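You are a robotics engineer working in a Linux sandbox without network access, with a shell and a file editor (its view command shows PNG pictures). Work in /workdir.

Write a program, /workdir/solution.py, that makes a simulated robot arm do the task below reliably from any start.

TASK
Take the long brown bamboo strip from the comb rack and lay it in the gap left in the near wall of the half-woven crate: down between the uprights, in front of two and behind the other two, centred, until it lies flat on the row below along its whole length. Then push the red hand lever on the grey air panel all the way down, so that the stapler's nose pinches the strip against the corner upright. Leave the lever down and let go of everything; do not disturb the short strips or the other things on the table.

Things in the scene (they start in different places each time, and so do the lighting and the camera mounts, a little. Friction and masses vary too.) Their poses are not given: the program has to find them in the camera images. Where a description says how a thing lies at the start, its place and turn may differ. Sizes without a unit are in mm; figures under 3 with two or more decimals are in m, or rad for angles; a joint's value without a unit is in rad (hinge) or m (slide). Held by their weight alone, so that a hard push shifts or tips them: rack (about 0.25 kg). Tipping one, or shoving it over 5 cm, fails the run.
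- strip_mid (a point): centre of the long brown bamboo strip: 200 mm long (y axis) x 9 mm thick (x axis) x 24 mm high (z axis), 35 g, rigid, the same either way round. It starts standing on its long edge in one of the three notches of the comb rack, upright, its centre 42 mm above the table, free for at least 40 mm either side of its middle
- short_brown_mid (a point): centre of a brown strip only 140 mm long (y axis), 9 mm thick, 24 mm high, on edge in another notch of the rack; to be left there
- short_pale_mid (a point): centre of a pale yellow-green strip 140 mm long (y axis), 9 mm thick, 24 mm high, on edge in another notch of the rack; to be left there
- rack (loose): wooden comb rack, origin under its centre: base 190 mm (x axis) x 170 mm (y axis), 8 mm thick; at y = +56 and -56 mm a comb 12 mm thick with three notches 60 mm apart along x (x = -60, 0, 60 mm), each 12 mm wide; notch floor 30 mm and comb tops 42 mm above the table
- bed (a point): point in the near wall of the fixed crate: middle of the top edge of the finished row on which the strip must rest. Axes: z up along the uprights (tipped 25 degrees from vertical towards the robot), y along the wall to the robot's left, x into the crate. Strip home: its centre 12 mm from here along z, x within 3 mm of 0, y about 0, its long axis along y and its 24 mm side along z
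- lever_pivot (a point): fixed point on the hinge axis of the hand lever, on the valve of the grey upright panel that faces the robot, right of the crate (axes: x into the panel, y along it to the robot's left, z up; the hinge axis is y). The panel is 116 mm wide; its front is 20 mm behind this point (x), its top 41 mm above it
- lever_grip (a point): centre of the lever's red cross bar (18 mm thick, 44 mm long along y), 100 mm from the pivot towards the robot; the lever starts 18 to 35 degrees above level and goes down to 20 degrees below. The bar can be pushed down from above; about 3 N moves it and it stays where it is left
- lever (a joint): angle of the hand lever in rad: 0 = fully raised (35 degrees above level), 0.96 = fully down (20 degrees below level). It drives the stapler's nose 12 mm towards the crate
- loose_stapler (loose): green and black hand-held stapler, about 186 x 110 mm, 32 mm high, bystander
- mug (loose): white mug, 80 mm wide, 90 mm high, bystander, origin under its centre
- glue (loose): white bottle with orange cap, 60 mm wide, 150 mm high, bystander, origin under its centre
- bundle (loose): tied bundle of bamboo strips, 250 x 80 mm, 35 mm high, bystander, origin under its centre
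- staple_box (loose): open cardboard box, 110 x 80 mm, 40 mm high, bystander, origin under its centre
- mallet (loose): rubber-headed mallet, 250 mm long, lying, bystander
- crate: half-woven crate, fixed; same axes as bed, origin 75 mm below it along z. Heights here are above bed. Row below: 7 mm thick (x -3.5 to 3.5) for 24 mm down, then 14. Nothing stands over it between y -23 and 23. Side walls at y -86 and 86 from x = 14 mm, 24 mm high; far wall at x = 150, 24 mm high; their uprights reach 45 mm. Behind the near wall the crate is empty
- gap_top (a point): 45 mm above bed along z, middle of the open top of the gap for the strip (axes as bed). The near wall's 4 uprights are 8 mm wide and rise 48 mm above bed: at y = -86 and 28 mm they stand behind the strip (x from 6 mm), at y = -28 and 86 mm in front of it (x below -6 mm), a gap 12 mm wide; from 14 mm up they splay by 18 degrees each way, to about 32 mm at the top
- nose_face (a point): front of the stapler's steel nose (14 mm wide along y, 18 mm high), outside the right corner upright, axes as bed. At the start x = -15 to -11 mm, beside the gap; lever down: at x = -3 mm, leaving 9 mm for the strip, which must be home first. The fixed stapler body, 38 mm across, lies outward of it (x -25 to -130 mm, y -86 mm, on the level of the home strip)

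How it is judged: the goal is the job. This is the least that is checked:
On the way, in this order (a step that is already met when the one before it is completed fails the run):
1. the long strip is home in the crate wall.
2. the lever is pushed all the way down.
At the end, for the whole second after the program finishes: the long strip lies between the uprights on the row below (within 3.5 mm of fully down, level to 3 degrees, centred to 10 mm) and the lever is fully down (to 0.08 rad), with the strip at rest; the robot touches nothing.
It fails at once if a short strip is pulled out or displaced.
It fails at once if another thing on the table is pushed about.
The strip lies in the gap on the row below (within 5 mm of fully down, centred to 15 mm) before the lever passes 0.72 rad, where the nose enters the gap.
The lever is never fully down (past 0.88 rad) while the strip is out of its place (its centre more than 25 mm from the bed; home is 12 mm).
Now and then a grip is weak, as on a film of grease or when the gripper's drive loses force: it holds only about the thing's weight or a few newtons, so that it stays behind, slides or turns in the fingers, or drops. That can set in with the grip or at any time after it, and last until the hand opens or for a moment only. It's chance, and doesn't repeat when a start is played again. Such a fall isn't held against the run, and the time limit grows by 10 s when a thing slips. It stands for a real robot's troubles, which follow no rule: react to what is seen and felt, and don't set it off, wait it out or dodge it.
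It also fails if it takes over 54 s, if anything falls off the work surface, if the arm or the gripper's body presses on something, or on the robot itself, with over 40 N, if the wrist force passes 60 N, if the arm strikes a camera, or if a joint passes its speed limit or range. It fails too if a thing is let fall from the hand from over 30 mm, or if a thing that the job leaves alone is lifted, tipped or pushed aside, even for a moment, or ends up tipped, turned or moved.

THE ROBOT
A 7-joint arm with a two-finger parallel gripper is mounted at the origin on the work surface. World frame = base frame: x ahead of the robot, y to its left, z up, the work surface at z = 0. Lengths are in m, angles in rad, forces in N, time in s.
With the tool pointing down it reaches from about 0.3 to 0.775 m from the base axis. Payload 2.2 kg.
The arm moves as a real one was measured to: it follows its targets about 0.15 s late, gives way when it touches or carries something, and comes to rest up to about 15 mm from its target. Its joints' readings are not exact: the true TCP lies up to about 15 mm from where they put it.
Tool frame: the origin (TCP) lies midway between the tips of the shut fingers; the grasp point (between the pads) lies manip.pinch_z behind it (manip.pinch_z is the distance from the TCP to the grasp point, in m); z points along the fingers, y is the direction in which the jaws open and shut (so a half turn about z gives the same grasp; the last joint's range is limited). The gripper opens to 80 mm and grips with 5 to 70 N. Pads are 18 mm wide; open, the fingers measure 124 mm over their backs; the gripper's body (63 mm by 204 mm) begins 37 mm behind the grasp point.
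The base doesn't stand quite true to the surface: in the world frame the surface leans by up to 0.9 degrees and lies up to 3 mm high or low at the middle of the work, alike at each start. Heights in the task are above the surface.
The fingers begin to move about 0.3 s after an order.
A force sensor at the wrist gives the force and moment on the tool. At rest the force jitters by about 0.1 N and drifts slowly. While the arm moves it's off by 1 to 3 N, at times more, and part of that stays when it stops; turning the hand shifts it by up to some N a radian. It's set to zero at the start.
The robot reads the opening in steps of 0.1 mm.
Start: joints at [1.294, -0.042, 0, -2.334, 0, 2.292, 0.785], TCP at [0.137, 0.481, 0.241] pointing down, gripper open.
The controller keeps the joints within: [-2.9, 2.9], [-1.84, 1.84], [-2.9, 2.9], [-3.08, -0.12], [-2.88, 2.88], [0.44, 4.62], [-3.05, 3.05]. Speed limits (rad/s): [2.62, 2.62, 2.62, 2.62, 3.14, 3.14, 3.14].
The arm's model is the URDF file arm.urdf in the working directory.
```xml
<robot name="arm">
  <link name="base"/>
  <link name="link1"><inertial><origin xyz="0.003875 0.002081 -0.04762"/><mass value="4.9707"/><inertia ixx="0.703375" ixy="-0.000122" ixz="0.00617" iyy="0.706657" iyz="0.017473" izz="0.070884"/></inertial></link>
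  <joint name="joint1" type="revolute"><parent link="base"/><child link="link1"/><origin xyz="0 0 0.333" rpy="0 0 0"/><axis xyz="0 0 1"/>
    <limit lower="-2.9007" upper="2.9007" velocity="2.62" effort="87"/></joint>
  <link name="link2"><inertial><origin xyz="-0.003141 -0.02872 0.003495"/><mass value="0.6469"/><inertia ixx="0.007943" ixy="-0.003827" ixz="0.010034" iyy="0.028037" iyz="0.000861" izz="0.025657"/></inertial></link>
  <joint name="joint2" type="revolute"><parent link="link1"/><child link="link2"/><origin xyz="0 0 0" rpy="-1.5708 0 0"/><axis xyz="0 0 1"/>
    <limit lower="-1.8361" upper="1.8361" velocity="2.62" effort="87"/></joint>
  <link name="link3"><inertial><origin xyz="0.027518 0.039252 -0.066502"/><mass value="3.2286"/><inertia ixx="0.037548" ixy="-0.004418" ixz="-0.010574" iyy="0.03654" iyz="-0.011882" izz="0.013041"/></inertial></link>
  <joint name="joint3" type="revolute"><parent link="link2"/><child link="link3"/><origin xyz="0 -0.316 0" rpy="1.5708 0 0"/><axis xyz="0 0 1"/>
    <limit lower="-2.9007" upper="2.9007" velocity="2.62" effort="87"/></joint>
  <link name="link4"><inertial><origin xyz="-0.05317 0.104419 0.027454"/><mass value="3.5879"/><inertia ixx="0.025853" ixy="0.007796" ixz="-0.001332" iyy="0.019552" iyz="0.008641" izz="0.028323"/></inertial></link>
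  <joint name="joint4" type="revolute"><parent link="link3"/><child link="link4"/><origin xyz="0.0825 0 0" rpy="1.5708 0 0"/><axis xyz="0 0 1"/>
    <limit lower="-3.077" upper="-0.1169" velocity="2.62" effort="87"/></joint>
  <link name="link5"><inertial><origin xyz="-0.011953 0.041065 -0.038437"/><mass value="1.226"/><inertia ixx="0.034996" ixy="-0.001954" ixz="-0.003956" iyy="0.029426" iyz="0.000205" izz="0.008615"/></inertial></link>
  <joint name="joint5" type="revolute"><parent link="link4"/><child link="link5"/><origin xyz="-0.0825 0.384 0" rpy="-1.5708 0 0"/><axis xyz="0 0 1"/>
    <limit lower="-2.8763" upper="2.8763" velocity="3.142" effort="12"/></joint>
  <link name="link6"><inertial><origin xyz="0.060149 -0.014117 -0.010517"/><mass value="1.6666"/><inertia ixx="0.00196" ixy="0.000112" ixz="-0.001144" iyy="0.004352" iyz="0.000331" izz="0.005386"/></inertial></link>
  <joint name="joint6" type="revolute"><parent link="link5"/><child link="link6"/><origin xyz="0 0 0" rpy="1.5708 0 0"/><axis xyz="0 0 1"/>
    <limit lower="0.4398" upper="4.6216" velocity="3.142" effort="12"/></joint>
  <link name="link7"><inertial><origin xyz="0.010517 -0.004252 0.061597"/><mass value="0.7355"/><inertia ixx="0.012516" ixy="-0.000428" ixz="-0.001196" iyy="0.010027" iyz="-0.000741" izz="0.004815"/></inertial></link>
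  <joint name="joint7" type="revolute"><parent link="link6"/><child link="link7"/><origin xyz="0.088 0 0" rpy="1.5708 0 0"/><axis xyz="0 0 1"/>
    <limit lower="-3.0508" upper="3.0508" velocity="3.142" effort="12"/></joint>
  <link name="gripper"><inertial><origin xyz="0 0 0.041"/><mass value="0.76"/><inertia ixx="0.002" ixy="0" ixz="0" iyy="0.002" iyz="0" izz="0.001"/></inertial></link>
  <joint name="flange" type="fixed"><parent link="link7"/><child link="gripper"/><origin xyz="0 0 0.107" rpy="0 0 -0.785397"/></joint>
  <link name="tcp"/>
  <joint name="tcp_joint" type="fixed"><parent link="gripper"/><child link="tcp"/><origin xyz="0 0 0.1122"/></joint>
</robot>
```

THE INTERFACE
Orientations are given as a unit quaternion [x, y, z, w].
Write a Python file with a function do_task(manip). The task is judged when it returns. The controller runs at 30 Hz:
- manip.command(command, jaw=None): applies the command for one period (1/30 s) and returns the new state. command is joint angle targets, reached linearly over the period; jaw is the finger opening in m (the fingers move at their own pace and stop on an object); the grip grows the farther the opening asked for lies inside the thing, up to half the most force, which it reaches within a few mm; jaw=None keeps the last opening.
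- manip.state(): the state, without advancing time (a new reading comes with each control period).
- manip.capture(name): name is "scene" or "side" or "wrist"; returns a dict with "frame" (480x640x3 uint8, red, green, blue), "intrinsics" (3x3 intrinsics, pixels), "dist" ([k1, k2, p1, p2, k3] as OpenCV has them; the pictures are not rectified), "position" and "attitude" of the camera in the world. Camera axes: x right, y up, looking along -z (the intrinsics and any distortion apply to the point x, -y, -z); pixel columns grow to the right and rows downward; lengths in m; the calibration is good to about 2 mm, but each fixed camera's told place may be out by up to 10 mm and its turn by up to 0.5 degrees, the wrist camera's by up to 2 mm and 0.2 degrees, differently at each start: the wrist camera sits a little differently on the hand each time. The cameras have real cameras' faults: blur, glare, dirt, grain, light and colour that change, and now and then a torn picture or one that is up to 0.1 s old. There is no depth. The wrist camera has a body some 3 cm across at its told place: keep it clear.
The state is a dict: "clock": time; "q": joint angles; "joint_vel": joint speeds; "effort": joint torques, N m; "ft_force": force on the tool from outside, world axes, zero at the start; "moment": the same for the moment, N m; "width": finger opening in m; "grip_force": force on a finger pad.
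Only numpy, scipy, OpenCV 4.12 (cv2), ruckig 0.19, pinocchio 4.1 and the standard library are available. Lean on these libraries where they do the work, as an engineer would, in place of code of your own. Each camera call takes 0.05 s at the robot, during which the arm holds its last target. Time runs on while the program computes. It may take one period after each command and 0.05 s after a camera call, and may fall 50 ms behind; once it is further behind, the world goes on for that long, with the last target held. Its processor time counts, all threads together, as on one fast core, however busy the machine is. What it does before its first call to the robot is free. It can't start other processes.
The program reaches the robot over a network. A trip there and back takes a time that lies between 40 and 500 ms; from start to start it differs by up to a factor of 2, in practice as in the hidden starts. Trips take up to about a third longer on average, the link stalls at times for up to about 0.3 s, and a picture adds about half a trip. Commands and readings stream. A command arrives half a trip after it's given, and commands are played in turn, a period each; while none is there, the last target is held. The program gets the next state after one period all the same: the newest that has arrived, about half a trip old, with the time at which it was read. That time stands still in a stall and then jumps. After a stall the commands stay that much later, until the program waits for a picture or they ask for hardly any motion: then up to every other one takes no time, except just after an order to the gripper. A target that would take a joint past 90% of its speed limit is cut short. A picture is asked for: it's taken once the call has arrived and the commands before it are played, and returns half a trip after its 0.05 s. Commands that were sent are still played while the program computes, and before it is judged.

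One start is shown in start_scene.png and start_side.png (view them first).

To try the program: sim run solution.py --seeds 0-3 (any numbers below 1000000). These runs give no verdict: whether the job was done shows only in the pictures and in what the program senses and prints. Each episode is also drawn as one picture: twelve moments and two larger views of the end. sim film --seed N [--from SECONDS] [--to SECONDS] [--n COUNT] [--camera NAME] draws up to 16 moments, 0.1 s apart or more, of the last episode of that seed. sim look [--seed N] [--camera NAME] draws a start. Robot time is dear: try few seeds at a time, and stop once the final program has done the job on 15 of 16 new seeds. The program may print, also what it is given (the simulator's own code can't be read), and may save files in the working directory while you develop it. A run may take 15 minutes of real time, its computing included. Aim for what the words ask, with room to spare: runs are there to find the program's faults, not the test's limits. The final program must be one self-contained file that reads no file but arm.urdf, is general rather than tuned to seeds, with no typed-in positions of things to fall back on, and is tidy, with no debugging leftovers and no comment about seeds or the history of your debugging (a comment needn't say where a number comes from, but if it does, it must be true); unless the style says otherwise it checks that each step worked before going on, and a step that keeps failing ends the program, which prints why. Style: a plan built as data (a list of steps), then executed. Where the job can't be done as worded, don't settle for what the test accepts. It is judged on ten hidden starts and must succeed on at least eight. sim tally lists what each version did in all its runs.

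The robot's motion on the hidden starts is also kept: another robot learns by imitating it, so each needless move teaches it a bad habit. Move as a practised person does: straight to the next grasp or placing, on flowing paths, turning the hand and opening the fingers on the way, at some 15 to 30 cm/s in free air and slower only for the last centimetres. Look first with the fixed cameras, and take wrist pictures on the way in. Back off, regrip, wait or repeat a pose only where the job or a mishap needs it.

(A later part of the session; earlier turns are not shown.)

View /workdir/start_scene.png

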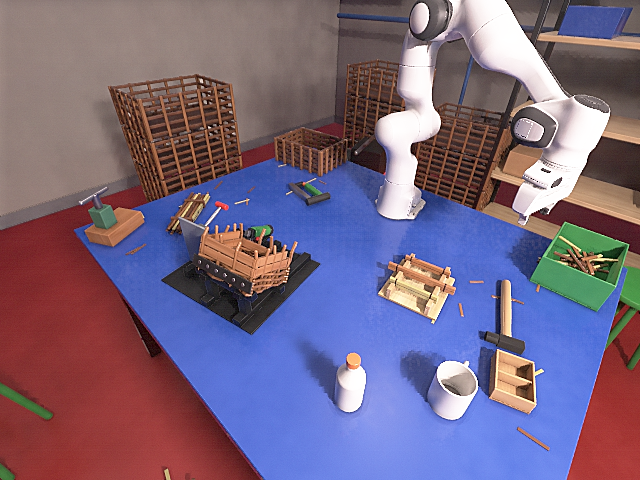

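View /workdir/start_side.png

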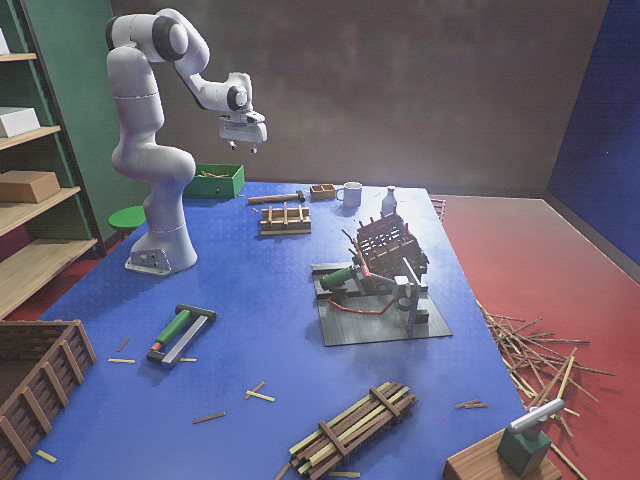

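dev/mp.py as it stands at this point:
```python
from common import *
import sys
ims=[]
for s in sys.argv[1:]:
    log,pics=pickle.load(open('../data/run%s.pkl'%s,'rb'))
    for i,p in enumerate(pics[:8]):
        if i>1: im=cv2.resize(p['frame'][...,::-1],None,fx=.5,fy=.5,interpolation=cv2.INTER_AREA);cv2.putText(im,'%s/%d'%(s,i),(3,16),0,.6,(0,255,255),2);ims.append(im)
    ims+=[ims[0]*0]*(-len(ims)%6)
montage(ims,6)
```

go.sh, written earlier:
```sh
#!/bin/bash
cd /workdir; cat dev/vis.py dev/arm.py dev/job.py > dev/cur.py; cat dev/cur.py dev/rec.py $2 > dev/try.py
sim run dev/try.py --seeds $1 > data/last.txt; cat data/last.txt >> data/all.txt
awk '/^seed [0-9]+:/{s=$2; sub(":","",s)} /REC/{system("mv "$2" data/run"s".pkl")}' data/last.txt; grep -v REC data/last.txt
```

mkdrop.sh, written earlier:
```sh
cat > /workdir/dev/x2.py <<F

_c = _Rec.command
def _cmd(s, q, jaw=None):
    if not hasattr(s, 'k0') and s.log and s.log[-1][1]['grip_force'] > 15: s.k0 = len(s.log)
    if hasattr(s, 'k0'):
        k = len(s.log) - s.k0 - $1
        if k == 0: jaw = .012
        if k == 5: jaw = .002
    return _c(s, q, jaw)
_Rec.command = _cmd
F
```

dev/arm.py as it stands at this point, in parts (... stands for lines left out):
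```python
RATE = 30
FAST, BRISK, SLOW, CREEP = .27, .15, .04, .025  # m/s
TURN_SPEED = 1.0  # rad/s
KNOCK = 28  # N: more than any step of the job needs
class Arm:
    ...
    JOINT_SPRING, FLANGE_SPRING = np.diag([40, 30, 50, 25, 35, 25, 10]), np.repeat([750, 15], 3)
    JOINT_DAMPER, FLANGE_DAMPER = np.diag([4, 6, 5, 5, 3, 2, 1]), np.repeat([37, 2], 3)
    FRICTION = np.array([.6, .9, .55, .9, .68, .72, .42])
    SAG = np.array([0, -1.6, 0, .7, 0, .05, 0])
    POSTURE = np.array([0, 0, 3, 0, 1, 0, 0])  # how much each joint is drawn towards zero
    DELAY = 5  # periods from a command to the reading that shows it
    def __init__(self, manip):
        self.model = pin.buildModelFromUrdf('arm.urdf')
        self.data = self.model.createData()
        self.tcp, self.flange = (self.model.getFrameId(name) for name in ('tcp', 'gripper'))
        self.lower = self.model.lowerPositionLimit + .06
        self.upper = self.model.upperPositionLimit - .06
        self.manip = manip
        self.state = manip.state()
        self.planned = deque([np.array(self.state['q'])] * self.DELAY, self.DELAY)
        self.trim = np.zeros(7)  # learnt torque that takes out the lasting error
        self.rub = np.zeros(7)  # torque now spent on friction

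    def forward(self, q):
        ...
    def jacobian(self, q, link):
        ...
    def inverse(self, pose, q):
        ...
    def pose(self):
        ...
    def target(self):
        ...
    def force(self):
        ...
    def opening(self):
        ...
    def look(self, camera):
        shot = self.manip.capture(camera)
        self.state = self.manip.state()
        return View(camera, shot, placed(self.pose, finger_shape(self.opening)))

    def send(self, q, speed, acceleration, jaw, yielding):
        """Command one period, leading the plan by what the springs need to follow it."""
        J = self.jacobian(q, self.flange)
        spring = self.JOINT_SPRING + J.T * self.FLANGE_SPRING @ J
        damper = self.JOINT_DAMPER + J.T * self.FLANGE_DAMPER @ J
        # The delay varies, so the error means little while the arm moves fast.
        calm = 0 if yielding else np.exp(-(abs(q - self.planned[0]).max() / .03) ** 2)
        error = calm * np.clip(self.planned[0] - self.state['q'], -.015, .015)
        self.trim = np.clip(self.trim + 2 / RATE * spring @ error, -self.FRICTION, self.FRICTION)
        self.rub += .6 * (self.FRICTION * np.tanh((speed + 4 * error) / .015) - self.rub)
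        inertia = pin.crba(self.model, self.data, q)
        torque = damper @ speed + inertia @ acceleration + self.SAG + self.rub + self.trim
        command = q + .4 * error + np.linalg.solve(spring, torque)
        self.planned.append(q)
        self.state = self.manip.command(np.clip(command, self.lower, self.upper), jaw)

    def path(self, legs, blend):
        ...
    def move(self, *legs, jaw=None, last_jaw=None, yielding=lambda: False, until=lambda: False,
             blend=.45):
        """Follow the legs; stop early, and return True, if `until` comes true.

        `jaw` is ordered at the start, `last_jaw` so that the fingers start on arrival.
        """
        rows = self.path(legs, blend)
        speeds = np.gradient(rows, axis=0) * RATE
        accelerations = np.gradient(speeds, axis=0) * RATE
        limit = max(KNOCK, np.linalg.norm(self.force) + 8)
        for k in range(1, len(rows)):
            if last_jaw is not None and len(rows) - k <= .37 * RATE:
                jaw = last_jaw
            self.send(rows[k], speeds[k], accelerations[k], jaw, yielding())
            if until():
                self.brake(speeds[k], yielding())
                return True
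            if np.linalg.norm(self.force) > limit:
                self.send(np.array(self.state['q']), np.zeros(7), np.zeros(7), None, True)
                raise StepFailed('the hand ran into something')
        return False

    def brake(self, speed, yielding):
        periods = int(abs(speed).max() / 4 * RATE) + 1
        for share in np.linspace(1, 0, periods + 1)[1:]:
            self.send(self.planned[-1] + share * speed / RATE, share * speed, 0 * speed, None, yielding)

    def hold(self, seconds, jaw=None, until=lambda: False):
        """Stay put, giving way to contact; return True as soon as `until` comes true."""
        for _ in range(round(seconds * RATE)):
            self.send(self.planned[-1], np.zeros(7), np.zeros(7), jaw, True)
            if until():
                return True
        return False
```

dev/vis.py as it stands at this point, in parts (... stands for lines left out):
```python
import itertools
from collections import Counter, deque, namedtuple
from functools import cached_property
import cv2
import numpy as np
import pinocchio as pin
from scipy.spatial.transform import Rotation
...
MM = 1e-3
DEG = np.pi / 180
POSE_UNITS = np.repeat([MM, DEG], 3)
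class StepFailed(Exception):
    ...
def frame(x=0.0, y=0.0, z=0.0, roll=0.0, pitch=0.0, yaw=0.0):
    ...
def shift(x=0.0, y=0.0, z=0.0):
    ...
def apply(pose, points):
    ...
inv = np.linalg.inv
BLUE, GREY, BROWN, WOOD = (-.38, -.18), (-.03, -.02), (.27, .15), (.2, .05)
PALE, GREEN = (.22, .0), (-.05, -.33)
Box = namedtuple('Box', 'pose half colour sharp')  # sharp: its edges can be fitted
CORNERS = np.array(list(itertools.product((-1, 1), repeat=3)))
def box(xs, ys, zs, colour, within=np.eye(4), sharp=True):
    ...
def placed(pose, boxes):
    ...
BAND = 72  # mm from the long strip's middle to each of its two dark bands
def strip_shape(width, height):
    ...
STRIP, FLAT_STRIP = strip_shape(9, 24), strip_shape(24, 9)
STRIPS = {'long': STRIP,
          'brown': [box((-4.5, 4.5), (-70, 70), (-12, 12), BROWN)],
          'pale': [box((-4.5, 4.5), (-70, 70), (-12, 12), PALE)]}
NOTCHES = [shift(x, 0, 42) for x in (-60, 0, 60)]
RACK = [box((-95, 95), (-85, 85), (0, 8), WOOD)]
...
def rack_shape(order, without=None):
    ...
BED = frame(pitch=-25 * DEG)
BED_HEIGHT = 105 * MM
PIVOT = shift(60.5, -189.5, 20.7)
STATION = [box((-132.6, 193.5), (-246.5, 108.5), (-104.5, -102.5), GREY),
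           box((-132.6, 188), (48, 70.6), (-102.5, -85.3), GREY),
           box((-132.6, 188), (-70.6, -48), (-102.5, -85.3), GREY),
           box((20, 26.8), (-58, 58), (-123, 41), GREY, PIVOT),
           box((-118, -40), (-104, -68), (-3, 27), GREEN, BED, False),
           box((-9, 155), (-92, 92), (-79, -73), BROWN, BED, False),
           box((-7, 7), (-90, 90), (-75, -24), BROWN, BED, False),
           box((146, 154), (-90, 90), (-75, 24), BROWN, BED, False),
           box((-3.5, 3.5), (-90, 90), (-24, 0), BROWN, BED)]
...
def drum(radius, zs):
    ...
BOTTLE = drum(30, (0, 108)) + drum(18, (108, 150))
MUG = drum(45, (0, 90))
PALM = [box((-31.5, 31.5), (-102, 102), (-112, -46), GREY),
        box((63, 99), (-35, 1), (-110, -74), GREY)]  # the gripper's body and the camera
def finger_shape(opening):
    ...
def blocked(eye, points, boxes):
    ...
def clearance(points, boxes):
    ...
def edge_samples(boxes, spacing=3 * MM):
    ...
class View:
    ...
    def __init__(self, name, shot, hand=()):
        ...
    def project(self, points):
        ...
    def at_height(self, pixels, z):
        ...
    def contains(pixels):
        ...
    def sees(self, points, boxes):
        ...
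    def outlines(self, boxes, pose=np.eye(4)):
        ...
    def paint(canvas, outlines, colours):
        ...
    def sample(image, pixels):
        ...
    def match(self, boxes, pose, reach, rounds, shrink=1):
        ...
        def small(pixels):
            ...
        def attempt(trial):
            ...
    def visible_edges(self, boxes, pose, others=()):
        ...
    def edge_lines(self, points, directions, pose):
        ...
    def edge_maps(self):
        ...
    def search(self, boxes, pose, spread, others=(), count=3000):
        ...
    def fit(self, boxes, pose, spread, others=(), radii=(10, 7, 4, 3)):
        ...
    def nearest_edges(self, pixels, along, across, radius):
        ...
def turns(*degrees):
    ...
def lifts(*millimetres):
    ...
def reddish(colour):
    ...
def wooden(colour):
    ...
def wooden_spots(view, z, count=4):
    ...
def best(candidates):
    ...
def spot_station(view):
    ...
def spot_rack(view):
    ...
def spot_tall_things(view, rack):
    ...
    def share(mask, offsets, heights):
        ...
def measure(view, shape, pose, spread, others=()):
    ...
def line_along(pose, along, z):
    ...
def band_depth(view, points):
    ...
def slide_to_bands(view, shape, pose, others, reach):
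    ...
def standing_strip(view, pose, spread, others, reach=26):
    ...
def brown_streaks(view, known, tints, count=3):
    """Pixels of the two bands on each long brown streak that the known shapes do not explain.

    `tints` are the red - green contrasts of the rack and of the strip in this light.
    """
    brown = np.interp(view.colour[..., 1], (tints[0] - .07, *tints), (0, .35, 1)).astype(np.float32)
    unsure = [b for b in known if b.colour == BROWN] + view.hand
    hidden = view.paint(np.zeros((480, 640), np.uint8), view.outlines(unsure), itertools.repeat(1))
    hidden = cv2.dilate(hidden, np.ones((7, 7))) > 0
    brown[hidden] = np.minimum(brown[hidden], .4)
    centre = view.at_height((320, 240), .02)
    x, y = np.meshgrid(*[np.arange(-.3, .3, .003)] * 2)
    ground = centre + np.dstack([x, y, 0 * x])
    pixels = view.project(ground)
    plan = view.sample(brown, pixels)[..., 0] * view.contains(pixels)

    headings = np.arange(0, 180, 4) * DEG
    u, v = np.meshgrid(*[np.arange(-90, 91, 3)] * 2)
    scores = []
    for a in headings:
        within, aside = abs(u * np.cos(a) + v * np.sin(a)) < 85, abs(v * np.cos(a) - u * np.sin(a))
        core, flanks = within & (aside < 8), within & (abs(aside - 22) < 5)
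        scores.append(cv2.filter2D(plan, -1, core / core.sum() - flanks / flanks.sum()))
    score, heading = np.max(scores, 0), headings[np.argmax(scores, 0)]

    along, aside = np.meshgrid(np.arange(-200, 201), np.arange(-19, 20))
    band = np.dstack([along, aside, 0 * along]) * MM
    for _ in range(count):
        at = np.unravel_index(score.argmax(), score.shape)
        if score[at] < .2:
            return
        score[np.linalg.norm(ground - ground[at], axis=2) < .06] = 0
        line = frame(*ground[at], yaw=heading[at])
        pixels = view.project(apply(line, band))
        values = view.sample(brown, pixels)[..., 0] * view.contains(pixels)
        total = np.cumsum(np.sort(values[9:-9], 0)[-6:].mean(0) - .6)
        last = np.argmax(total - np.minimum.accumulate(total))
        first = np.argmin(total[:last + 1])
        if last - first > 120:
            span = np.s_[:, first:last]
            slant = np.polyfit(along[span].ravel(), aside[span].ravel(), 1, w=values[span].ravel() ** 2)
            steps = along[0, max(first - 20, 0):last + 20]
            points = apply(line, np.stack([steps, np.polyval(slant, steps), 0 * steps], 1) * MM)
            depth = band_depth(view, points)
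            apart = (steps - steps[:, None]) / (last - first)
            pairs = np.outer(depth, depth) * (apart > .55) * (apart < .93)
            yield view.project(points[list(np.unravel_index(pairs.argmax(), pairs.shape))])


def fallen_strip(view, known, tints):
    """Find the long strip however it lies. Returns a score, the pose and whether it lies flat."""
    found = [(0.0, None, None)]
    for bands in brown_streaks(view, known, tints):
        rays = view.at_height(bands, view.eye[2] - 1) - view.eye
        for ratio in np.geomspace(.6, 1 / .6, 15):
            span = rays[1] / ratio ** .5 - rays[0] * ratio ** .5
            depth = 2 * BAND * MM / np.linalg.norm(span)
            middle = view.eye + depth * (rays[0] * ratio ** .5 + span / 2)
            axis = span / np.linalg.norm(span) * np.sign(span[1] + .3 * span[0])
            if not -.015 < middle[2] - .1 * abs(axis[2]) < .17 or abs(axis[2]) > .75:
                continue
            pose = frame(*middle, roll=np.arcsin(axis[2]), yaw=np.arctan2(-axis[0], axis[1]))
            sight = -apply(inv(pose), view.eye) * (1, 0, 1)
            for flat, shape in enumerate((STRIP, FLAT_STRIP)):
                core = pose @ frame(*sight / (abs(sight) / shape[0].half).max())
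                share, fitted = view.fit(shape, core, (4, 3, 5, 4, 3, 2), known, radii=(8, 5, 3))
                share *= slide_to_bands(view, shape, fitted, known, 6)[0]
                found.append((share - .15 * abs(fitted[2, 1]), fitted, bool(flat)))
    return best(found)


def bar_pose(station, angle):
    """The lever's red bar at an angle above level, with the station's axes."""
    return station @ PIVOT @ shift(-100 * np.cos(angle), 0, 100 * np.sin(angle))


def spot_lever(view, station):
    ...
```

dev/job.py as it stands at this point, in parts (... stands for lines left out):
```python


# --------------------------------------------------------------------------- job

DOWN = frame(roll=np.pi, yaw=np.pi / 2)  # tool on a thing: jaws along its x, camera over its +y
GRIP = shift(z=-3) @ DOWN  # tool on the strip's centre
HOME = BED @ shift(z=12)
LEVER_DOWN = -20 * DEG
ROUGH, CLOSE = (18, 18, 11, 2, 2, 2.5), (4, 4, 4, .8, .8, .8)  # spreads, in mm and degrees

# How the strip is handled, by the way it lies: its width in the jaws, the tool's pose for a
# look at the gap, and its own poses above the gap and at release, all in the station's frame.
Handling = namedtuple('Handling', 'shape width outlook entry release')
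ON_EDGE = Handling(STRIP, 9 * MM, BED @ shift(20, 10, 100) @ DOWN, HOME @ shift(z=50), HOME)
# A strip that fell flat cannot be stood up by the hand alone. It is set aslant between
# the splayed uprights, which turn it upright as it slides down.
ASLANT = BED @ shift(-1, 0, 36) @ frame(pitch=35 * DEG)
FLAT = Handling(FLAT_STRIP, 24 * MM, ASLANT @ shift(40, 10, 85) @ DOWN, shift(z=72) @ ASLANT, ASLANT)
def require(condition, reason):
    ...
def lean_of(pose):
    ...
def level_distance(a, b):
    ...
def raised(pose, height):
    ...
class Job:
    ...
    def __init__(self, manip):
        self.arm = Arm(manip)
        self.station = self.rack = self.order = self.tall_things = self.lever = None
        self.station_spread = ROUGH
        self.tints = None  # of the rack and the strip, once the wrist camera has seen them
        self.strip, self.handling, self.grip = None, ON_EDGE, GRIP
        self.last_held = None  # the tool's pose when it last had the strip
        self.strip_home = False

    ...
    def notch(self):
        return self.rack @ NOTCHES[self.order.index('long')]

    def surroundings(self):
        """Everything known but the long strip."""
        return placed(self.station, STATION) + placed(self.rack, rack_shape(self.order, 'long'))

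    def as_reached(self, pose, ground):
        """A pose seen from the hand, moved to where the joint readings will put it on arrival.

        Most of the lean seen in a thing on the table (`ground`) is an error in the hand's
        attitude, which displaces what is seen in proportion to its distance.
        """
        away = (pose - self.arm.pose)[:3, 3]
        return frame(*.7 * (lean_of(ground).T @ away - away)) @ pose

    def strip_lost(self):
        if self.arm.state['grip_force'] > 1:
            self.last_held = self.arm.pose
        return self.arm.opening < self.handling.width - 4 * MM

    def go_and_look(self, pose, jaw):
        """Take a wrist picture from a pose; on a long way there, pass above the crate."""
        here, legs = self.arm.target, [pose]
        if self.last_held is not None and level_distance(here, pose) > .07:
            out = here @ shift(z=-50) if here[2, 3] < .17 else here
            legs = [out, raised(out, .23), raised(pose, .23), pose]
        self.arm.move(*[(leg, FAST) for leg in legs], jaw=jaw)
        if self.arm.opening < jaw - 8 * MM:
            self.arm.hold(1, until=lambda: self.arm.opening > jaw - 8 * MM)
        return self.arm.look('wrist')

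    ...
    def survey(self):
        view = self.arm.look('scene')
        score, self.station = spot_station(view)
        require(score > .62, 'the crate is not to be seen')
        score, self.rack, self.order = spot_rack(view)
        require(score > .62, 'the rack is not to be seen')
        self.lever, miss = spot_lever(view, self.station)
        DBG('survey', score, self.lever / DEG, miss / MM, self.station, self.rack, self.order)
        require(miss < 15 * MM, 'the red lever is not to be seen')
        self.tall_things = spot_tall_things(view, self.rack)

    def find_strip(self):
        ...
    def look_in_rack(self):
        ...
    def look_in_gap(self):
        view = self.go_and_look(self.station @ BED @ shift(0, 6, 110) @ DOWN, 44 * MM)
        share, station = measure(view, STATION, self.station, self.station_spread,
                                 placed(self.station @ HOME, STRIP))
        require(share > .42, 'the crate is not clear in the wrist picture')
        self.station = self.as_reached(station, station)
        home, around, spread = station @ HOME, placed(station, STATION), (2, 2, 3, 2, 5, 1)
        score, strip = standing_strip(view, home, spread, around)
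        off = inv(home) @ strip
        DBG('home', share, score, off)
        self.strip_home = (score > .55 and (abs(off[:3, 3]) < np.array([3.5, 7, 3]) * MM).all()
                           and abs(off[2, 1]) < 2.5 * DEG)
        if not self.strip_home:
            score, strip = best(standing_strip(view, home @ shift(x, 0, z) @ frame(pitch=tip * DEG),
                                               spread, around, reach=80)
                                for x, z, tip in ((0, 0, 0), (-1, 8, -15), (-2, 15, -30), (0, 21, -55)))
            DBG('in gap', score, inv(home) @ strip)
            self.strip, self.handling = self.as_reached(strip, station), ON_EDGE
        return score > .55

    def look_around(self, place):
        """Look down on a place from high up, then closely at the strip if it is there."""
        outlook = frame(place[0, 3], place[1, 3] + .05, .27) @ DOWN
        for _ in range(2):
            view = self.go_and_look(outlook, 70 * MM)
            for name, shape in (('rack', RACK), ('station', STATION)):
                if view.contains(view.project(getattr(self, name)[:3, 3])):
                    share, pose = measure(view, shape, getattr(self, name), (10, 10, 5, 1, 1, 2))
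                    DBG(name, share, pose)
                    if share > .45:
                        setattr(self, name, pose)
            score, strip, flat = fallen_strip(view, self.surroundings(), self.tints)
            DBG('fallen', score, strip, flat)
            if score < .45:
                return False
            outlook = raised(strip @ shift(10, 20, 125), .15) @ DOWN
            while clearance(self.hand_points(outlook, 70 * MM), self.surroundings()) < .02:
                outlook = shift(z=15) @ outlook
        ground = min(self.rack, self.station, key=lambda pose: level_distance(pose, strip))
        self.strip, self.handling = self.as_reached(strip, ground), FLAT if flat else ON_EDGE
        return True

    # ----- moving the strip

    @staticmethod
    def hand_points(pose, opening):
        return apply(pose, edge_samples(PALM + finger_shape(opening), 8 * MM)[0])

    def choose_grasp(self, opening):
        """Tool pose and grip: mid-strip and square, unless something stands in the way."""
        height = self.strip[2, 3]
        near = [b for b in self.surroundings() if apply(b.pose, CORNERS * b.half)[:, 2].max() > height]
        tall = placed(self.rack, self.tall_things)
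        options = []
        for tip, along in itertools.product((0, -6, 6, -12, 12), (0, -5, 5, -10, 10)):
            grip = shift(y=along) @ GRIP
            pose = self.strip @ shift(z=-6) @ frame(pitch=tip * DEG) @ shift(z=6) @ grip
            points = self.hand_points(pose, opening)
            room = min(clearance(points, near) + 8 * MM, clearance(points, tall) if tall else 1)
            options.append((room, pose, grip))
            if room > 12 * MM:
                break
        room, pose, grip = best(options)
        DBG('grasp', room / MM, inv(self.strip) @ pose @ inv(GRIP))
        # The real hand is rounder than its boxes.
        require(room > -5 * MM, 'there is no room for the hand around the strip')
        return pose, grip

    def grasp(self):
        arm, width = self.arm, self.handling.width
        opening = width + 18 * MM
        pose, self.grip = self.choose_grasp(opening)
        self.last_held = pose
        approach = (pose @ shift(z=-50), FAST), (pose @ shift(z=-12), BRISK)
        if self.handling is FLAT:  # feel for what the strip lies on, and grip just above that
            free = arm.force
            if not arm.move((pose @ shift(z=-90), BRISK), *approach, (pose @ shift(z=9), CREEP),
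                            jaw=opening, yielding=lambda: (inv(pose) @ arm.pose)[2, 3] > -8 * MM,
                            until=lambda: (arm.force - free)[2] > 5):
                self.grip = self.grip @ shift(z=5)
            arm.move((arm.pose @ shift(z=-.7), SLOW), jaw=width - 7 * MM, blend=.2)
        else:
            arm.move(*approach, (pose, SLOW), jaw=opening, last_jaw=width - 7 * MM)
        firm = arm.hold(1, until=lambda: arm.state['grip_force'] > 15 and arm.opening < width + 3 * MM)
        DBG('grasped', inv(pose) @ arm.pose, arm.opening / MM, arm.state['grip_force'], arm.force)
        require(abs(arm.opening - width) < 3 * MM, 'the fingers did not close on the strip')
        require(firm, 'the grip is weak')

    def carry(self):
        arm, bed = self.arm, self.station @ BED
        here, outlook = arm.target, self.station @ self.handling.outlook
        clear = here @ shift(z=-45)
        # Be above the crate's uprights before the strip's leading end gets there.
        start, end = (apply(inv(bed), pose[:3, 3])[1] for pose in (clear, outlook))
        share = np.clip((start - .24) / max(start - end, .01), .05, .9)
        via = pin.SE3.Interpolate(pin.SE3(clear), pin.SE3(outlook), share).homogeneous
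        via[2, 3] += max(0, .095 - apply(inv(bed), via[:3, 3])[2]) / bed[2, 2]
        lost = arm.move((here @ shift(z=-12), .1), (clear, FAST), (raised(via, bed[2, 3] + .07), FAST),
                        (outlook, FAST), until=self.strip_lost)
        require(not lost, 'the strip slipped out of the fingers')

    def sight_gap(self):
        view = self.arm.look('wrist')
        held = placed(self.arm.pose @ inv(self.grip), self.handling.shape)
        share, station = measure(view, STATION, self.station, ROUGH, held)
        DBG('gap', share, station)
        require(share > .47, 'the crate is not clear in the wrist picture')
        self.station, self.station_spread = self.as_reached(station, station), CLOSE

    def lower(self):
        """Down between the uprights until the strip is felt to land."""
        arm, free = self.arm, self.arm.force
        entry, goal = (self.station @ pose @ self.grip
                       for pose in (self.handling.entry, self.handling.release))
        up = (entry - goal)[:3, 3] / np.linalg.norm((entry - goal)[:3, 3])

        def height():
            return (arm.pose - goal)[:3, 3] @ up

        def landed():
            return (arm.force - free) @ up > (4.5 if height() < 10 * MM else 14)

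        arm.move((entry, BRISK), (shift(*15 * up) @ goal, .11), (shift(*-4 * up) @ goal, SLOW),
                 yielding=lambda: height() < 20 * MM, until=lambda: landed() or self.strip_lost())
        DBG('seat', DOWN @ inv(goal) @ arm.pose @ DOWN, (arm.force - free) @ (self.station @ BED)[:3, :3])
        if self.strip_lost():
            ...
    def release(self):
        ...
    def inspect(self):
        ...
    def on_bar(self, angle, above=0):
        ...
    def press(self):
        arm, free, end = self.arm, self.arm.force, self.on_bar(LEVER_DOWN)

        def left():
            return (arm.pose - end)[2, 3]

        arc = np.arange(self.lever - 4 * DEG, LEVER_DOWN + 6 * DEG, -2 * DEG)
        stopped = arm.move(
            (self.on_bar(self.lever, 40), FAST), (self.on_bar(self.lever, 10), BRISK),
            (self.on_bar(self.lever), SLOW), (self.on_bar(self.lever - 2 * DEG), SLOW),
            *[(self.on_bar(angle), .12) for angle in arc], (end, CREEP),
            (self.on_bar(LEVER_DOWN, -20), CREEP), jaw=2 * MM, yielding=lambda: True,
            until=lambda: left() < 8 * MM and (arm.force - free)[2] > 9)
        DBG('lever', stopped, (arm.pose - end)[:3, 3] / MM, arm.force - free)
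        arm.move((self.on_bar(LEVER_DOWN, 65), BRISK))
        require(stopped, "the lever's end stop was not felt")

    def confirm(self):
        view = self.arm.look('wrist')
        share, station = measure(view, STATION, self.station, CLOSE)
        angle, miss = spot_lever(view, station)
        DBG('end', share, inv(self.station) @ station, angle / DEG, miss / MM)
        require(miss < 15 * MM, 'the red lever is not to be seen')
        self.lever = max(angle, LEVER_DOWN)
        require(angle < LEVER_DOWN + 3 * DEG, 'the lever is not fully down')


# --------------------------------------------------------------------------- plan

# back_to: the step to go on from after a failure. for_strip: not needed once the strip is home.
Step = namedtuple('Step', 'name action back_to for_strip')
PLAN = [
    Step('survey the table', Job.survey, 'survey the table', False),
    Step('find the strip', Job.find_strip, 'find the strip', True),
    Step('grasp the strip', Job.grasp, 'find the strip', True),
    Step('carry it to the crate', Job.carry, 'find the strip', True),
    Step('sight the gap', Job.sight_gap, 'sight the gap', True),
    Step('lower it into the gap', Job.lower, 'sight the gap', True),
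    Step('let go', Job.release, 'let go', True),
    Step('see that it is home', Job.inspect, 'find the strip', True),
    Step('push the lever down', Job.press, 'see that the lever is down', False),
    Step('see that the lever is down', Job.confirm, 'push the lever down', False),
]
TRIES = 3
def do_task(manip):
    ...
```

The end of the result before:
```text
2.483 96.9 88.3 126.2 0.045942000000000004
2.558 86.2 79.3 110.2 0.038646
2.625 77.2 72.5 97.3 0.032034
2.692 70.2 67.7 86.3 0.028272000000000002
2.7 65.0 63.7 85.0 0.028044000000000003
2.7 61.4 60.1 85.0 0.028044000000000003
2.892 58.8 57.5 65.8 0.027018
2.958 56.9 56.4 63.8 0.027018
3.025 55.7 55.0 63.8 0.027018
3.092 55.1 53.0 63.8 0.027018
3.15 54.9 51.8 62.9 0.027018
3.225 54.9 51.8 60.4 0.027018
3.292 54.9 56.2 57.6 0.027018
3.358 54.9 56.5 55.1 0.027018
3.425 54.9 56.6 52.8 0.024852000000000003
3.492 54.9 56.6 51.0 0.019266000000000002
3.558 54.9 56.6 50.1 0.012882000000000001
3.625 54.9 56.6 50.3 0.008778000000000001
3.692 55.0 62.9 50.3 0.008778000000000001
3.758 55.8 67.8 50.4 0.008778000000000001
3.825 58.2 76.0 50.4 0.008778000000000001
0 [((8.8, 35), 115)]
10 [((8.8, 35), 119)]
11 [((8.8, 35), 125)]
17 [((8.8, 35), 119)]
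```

```bash
cd /workdir/dev; python3 - <<'E'
def rep(s,a,b):
    assert a in s,a
    return s.replace(a,b)
s=open('arm.py').read()
s=rep(s,"spent on friction\n","spent on friction\n        self.backlog = 0  # periods by which stalls of the link have made the commands late\n")
s=rep(s,"        self.state = self.manip.state()\n        return View","        self.state, self.backlog = self.manip.state(), 0\n        return View")
s=rep(s,"        calm = 0 if yielding else np.exp(-(abs(q - self.planned[0]).max() / .03) ** 2)\n","        calm = np.exp(-(abs(q - self.planned[0]).max() / .03) ** 2) * (not (yielding or self.backlog))\n")
s=rep(s,"        self.state = self.manip.command(np.clip(command, self.lower, self.upper), jaw)\n","""        before = self.state['clock']
        self.state = self.manip.command(np.clip(command, self.lower, self.upper), jaw)
        self.backlog += int(self.state['clock'] - before < .4 / RATE)
""")
s=rep(s,"""ran into something')
        return False
""","""ran into something')
        stopped = self.hold(1.3 * self.backlog / RATE, until=until)
        self.backlog = 0
        return stopped
""")
s=rep(s,"seconds, jaw=None, until","seconds, until").replace("np.zeros(7), np.zeros(7), jaw, True)","np.zeros(7), np.zeros(7), None, True)")
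open('arm.py','w').write(s)

s=open('vis.py').read()
s=rep(s,"\n\ndef drum(",'''# Room taken by parts that are not drawn: the other uprights, the whole stapler, the lever.
FRINGE = [box((30, 156), (-94, -78), (24, 47), BROWN, BED), box((30, 156), (78, 94), (24, 47), BROWN, BED),
          box((142, 158), (-90, 90), (24, 47), BROWN, BED),
          box((-130, -25), (-105, -67), (-60, 31), GREY, BED),
          box((-110, 20), (-25, 25), (-45, 70), GREY, PIVOT)]


def drum(''')
s=rep(s,"        total = np.cumsum(np.sort(values[9:-9], 0)[-6:].mean(0) - .6)\n","        ridge = np.sort(values[9:-9], 0)[-6:].mean(0)\n        total = np.cumsum(ridge - .6 * np.percentile(ridge[120:-120], 70))\n")
s=rep(s,"def fallen_strip(view, known, tints):\n    \"\"\"Find the long strip however it lies. Returns a score, the pose and whether it lies flat.\"\"\"\n    found = [(0.0, None, None)]\n","def strip_guesses(view, known, tints):\n    \"\"\"Shapes and poses, at every slope, in which the strip's bands lie on those of a streak.\"\"\"\n")
a=s.index("            for flat, shape in enumerate");b=s.index("def bar_pose")
s=s[:a]+'''            for shape in (STRIP, FLAT_STRIP):
                yield shape, pose @ frame(*sight / (abs(sight) / shape[0].half).max())


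def fallen_strip(view, known, guesses):
    """The guess at the strip's shape and pose that fits best, refined, and its score."""
    found = [(0.0, None, None)]
    for shape, guess in guesses:
        share, pose = view.fit(shape, guess, (4, 3, 5, 4, 3, 2), known, radii=(8, 5, 3))
        share *= slide_to_bands(view, shape, pose, known, 6)[0]
        found.append((share - .15 * abs(pose[2, 1]), shape, pose))
    return best(found)


def bare_places(view):
    """Places on the table, in easy reach, with nothing on them for a strip's length."""
    x, y = np.meshgrid(np.arange(.2, .8, .005), np.arange(-.4, .6, .005))
    ground = np.dstack([x, y, 0 * x])
    blue = np.uint8(view.sample(view.colour, view.project(ground))[..., 0] < -.1)
    bare = cv2.erode(cv2.medianBlur(blue, 5), np.ones((52, 22))) > 0
    return ground[bare & (x > .28) & (abs(np.hypot(x, y) - .5) < .17)]


'''+s[b:]
open('vis.py','w').write(s)

s=open('job.py').read()
s=rep(s,"self.tall_things = self.lever = None","self.lever = None\n        self.tall_things = self.bare_places = None")
s=rep(s,"        self.strip, self.handling, self.grip = None, ON_EDGE, GRIP\n","        self.strip = None  # its pose, from when it is seen until it is touched\n        self.handling, self.grip, self.held_by_end = ON_EDGE, GRIP, False\n")
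s=rep(s,"        self.tall_things = spot_tall_things(view, self.rack)","        self.tall_things, self.bare_places = spot_tall_things(view, self.rack), bare_places(view)")
s=rep(s,'''            self.strip, self.handling = self.as_reached(strip, station), ON_EDGE
        return score > .55''','''            if score < .45:
                return False
            self.strip, self.handling = self.as_reached(strip, station), ON_EDGE
        return True''')
s=rep(s,"(-2, 15, -30), (0, 21, -55)))","(-2, 15, -30), (0, 21, -55),\n                                                  (0, 24, -70), (0, 21, 55)))")
s=rep(s,"        outlook = frame(place[0, 3], place[1, 3] + .05, .27) @ DOWN\n","        outlook, strip = frame(place[0, 3], place[1, 3] + .03, .27) @ DOWN, None\n")
s=rep(s,"for name, shape in (('rack', RACK), ('station', STATION)):","for name, boxes in (('rack', RACK), ('station', STATION)):").replace("measure(view, shape, getattr","measure(view, boxes, getattr")
s=rep(s,'''            score, strip, flat = fallen_strip(view, self.surroundings(), self.tints)
            DBG('fallen', score, strip, flat)
''','''            known = self.surroundings()
            guesses = (strip_guesses(view, known, self.tints) if strip is None else
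                       [(s, view.search(s, strip, (5, 5, 7, 3, 3, 2), known)) for s in (STRIP, FLAT_STRIP)])
            score, shape, strip = fallen_strip(view, known, guesses)
            DBG('fallen', score, strip, shape is FLAT_STRIP)
''').replace("70 * MM), self.surroundings()) < .02","70 * MM), self.obstacles()) < .015").replace("FLAT if flat else ON_EDGE","ON_EDGE if shape is STRIP else FLAT")
s=rep(s,"    def as_reached(",'''    def obstacles(self):
        return self.surroundings() + placed(self.station, FRINGE)

    def as_reached(''')
a=s.index("    def choose_grasp");b=s.index("    def carry")
s=s[:a]+'''    def choose_grasp(self, opening):
        """Tool pose on the strip: square on its middle, unless something stands in the way."""
        near = [b for b in self.obstacles()
                if apply(b.pose, CORNERS * b.half)[:, 2].max() > self.strip[2, 3]]
        tall = placed(self.rack, self.tall_things)

        def option(tip, along):
            pose = self.strip @ shift(0, along, -6) @ frame(pitch=tip * DEG) @ shift(z=6) @ GRIP
            points = np.vstack([self.hand_points(pose @ shift(z=z), opening) for z in (0, -20, -60)])
            return min(clearance(points, near), clearance(points, tall) - 10 * MM if tall else 1), pose

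        tips = (0, -6, 6, -12, 12) if self.handling is ON_EDGE else (0,)
        middle = []
        for tip, along in itertools.product(tips, (0, -5, 5, -10, 10)):
            middle.append(option(tip, along))
            if middle[-1][0] > 2 * MM:
                break
        room, pose = best(middle)
        self.held_by_end = room < -1.5 * MM
        if self.held_by_end:
            room, pose = best(option(0, along) for along in (35, -35, 60, -60, 78, -78, 88, -88))
        DBG('grasp', room / MM, inv(self.strip) @ pose @ inv(GRIP))
        require(room > -1.5 * MM, 'there is no room for the hand around the strip')
        return pose

    def grasp(self):
        arm, bed = self.arm, self.station @ BED
        x, y, z = (inv(bed) @ self.strip)[:3, 3] / MM
        in_gap = abs(x) < 14 and abs(y) < 95 and 0 < z < 60
        if in_gap:  # whichever way it leans: square to the wall, between two uprights
            window = np.clip(y, -12, 12) if abs(y) < 29 else np.sign(y) * np.clip(abs(y), 45, 54)
            pose, opening = bed @ shift(x, window, max(z - 3, 12)) @ GRIP, 38 * MM
            self.held_by_end = False
        else:
            opening = self.handling.width + 16 * MM
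            pose = self.choose_grasp(opening)
        along = (inv(self.strip) @ pose)[1, 3] / MM
        self.grip = shift(y=along if self.held_by_end else np.clip(along, -12, 12)) @ GRIP
        self.strip, self.last_held = None, pose
        approach = (pose @ shift(z=-60), FAST), (pose @ shift(z=-12), BRISK)
        if self.handling is FLAT and not in_gap:  # feel for what it lies on, and grip just above that
            free = arm.force
            if not arm.move(*approach, (pose @ shift(z=9), CREEP), jaw=opening,
                            yielding=lambda: (inv(pose) @ arm.pose)[2, 3] > -8 * MM,
                            until=lambda: (arm.force - free)[2] > 5):
                self.grip = self.grip @ shift(z=5)
            arm.move((arm.pose @ shift(z=-.7), SLOW), jaw=SHUT, blend=.2)
        else:
            arm.move(*approach, (pose, SLOW), jaw=opening, last_jaw=SHUT)
        firm = arm.hold(1.1, until=lambda: arm.state['grip_force'] > 20)
        DBG('grasped', inv(pose) @ arm.pose, arm.opening / MM, arm.state['grip_force'], arm.force)
        require(6 * MM < arm.opening < 28 * MM, 'the fingers did not close on the strip')
        require(firm, 'the grip is weak')
        self.handling = ON_EDGE if arm.opening < 16 * MM else FLAT

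    def set_aside(self):
        """Lay a strip that could only be had by its end on bare table, to take it by the middle."""
        arm, here = self.arm, self.arm.target
        require(len(self.bare_places), 'there is no bare place on the table')
        x, y, _ = self.bare_places[np.linalg.norm(self.bare_places - here[:3, 3], axis=1).argmin()]
        goal = frame(x, y, self.rack[2, 3] + self.handling.shape[0].half[2]) @ self.grip
        height = .2 if level_distance(here, self.station) < .25 else .12
        lost = arm.move((here @ shift(z=-30), .1), (raised(here, height), FAST),
                        (raised(goal, height), FAST), (shift(z=20) @ goal, FAST), until=self.strip_lost)
        require(not lost, 'the strip slipped out of the fingers')
        free = arm.force
        arm.move((shift(z=-20) @ goal, SLOW), yielding=lambda: True,
                 until=lambda: (arm.force - free)[2] > 5)
        self.release()
        self.last_held = arm.pose @ inv(self.grip)
        arm.move((shift(z=40) @ arm.target, FAST))

'''+s[b:]
s=rep(s,"        return self.arm.opening < self.handling.width - 4 * MM","        return self.arm.opening < 5 * MM")
s=rep(s,"LEVER_DOWN = -20 * DEG\n","LEVER_DOWN = -20 * DEG\nSHUT = 2 * MM\n").replace("jaw=2 * MM","jaw=SHUT")
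s=rep(s,'''        arm.move((self.on_bar(LEVER_DOWN, 65), BRISK))
        require(stopped''','''        require(stopped''').replace('''    def confirm(self):
''','''    def confirm(self):
        if self.arm.target[2, 3] < self.on_bar(self.lever, 60)[2, 3]:
            self.arm.move((shift(z=72) @ self.arm.target, BRISK))
''').replace("LEVER_DOWN, -20), CREEP","LEVER_DOWN, -18), CREEP").replace("        require(miss < 15 * MM, 'the red lever is not to be seen')\n        self.lever = max","        require(miss < 15 * MM, 'the red lever is not to be seen')\n        self.lever = max")
s=rep(s,'''        if self.arm.target[2, 3] < self.on_bar(self.lever, 60)[2, 3]:
            self.arm.move''','''        self.arm.move''')
a=s.index("# back_to:")
s=s[:a]+'''# A step runs if `needed`. The plan goes on from `on_failure` if it fails, and otherwise
# from `then` if that is given, or else from the next step.
Step = namedtuple('Step', 'name action on_failure needed then', defaults=(lambda job: True, None))


def not_home(job):
    return not job.strip_home


PLAN = [
    Step('survey the table', Job.survey, 'survey the table'),
    Step('find the strip', Job.find_strip, 'find the strip', lambda job: job.strip is None),
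    Step('grasp the strip', Job.grasp, 'find the strip', not_home),
    Step('lay it in the clear', Job.set_aside, 'find the strip',
         lambda job: job.held_by_end and not_home(job), then='find the strip'),
    Step('carry it to the crate', Job.carry, 'find the strip', not_home),
    Step('sight the gap', Job.sight_gap, 'sight the gap', not_home),
    Step('lower it into the gap', Job.lower, 'sight the gap', not_home),
    Step('let go', Job.release, 'let go', not_home),
    Step('see that it is home', Job.inspect, 'find the strip', not_home),
    Step('push the lever down', Job.press, 'lift off and see the lever'),
    Step('lift off and see the lever', Job.confirm, 'push the lever down'),
]
TRIES = 4


def do_task(manip):
    job, names, failures, at = Job(manip), [step.name for step in PLAN], Counter(), 0
    while at < len(PLAN):
        step, at = PLAN[at], at + 1
        if not step.needed(job):
            continue
        try:
            step.action(job)
            reason, back = 'the strip needs a new grasp', step.then
        except StepFailed as failure:
            reason, back = failure, step.on_failure
        if back:
            failures[step.name] += 1
            if failures[step.name] == TRIES:
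                print(f'Giving up after {TRIES} tries of "{step.name}": {reason}.')
                return
            print(f'After "{step.name}": {reason}. Going on from "{back}".')
            at = names.index(back)
    print('Done: the strip is home and the lever is down.')
'''
open('job.py','w').write(s)
E
for p in "14 9" "15 38" "16 62"; do set -- $p; sh mkdrop.sh $2; ./go.sh $1 dev/x2.py | grep -vE "survey|1 run|    rack|    station"; done; sed -i 's/pics\[:8\]/pics[:14]/' mp.py; python3 mp.py 14 15 16
```

View /workdir/pics/z.png

```text
seed 14: stopped at 54.00 s: out of time (54.0 s, 2.83 s of it while the program computed)
  : {'wrist_N': 13.14, 'joint_speed': 0.44}
    strip 0.74 1 [0.1, 0.9, -0.0, 0.0, -0.6, 0.1]
    grasp 13.36 [0.0, -0.0, 0.0, 0.0, 0.0, 0.0]
    grasped [-0.1, -0.1, -0.2, 0.1, -0.0, 0.0] 8.78 33.34 [-0.9, 0.1, 1.5]
    After "carry it to the crate": the strip slipped out of the fingers. Going on from "find the strip".
    strip 0.39 2 [-0.2, 19.6, -0.0, -0.0, -0.8, 0.1]
    fallen 0.8 [513.8, 137.8, 58.2, 0.6, -1.0, -13.1] True
    fallen 0.93 [510.7, 139.0, 58.6, 1.5, 0.8, -12.9] True
    grasp 3.77 [-0.0, 88.0, -0.0, -0.0, -0.0, 0.0]
    grasped [-1.0, -0.9, 8.2, 0.1, -0.1, -0.1] 23.83 34.75 [-0.3, 0.1, 0.4]
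    After "lay it in the clear": the strip needs a new grasp. Going on from "find the strip".
    fallen 0.99 [636.8, 179.7, 21.3, 1.5, 1.4, -1.6] True
    fallen 0.99 [633.5, 181.3, 19.7, 1.6, -0.3, -1.5] True
    grasp 21.2 [-0.0, 78.0, -0.0, 0.0, 0.0, 0.0]
    grasped [-0.4, -0.2, 4.6, 0.2, 0.2, -0.1] 23.71 34.23 [-0.3, -0.2, 1.3]
    After "lay it in the clear": the strip needs a new grasp. Going on from "find the strip".
    fallen 0.99 [643.5, 184.6, 22.6, 1.8, 1.3, -0.8] True
    fallen 0.91 [640.4, 186.0, 19.7, 1.4, -1.4, -0.7] True
    grasp 18.75 [-0.0, 78.0, 0.0, -0.0, 0.0, 0.0]
    grasped [-0.3, -0.2, 4.7, 0.2, 0.2, -0.0] 23.71 33.63 [0.1, -0.2, 1.0]
    After "lay it in the clear": the strip needs a new grasp. Going on from "find the strip".
    fallen 0.99 [648.3, 184.2, 22.7, 1.9, 1.4, -0.6] True
    fallen 0.97 [645.3, 185.6, 19.9, 1.5, -4.1, -0.6] True
    grasp -0.75 [0.0, 0.0, -0.0, -0.0, -0.0, 0.0]
    grasped [-0.5, 1.1, -5.7, 0.1, 0.0, -0.1] 2.05 0.0 [-0.3, -0.9, 4.6]
    After "grasp the strip": the fingers did not close on the strip. Going on from "find the strip".
    fallen 0.98 [648.2, 184.3, 22.7, 2.0, 1.4, -0.6] True
    fallen 0.97 [645.0, 185.8, 20.4, 1.8, 0.3, -0.5] True
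    grasp 1.26 [-0.0, 5.0, 0.0, 0.0, 0.0, 0.0]
    grasped [-0.1, 0.1, 2.1, 0.1, -0.1, 0.2] 23.6 31.7 [-0.1, -1.2, 4.2]
    gap 0.71 [648.4, -101.6, 116.8, -1.1, -2.1, 10.1]
    seat [1.3, 0.2, -0.1, 0.0, -0.2, 0.2] [2.7, 0.2, 1.3]
    home 0.75 0.82 [-0.9, 2.2, -0.8, -0.8, -0.1, -0.2]
    lever True [-2.6, 0.1, -7.3] [-6.2, 1.8, 9.5]
seed 14 drawn, picture: /workdir/pics/film_43_14.png
seed 15: ran (12.51 s, 1.07 s of it while the program computed)
  : {'wrist_N': 1.86, 'joint_speed': 0.52}
    strip 0.78 1 [-0.2, 7.6, -0.0, -0.0, -1.3, 0.1]
    grasp 12.82 [-0.0, 0.0, 0.0, -0.0, -0.0, 0.0]
    grasped [-0.5, -0.0, 0.6, 0.1, -0.1, -0.1] 8.78 34.99 [-0.2, 0.3, 0.1]
    After "carry it to the crate": the strip slipped out of the fingers. Going on from "find the strip".
    home 0.68 0.0 [-0.4, -26.5, 0.4, -0.1, -6.9, -0.3]
    in gap 0.19 [-1.1, -9.5, 20.3, 0.0, -56.5, -0.2]
    fallen 0.81 [534.1, -52.6, 38.7, 0.3, -1.3, -32.2] True
    fallen 0.98 [531.8, -49.9, 40.8, 2.1, -1.9, -32.0] True
    grasp -4.06 [0.0, 88.0, -0.0, 0.0, 0.0, 0.0]
    After "grasp the strip": there is no room for the hand around the strip. Going on from "find the strip".
    grasp -4.06 [0.0, 88.0, -0.0, 0.0, 0.0, 0.0]
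    After "grasp the strip": there is no room for the hand around the strip. Going on from "find the strip".
    grasp -4.06 [0.0, 88.0, -0.0, 0.0, 0.0, 0.0]
    After "grasp the strip": there is no room for the hand around the strip. Going on from "find the strip".
    grasp -4.06 [0.0, 88.0, -0.0, 0.0, 0.0, 0.0]
    Giving up after 4 tries of "grasp the strip": there is no room for the hand around the strip.
seed 15 drawn, picture: /workdir/pics/film_44_15.png
seed 16: ran (20.56 s, 0.5 s of it while the program computed)
  : {'wrist_N': 12.0, 'joint_speed': 0.55}
    strip 0.87 1 [0.0, 4.9, -0.0, 0.0, -0.0, 0.1]
    grasp 13.15 [-0.0, -0.0, 0.0, 0.0, 0.0, 0.0]
    grasped [-0.3, -0.3, 0.7, 0.1, -0.0, -0.0] 8.78 35.01 [0.5, 0.1, -0.2]
    gap 0.74 [560.2, -111.7, 119.3, 0.1, -1.6, -4.4]
    seat [3.8, 7.2, 58.1, 0.3, 0.0, -0.1] [-0.1, 0.5, -0.5]
    The strip slipped out of the fingers over the gap.
    home 0.62 0.0 [-0.8, -26.3, 0.2, -0.4, 1.7, 0.2]
    in gap 0.83 [0.2, 33.5, 22.7, -1.4, 64.4, -1.7]
    After "see that it is home": the strip does not lie home. Going on from "find the strip".
    grasped [0.0, -0.1, 0.8, 0.1, 0.0, 0.3] 24.28 35.21 [-0.7, -0.2, -0.2]
    gap 0.68 [561.3, -117.3, 116.6, -0.8, -2.5, -4.7]
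    seat [0.9, 0.1, -3.3, 0.1, -0.1, 0.3] [1.3, -0.5, 0.5]
    home 0.68 0.99 [-0.7, 0.7, 0.6, -0.2, -5.8, 0.1]
    lever True [-2.1, 0.1, -6.1] [-6.5, 3.1, 9.4]
    end 0.3 [9.8, -8.7, -11.7, -2.2, 1.1, -2.9] -23.0 1.16
    Done: the strip is home and the lever is down.
seed 16 drawn, picture: /workdir/pics/film_45_16.png
```

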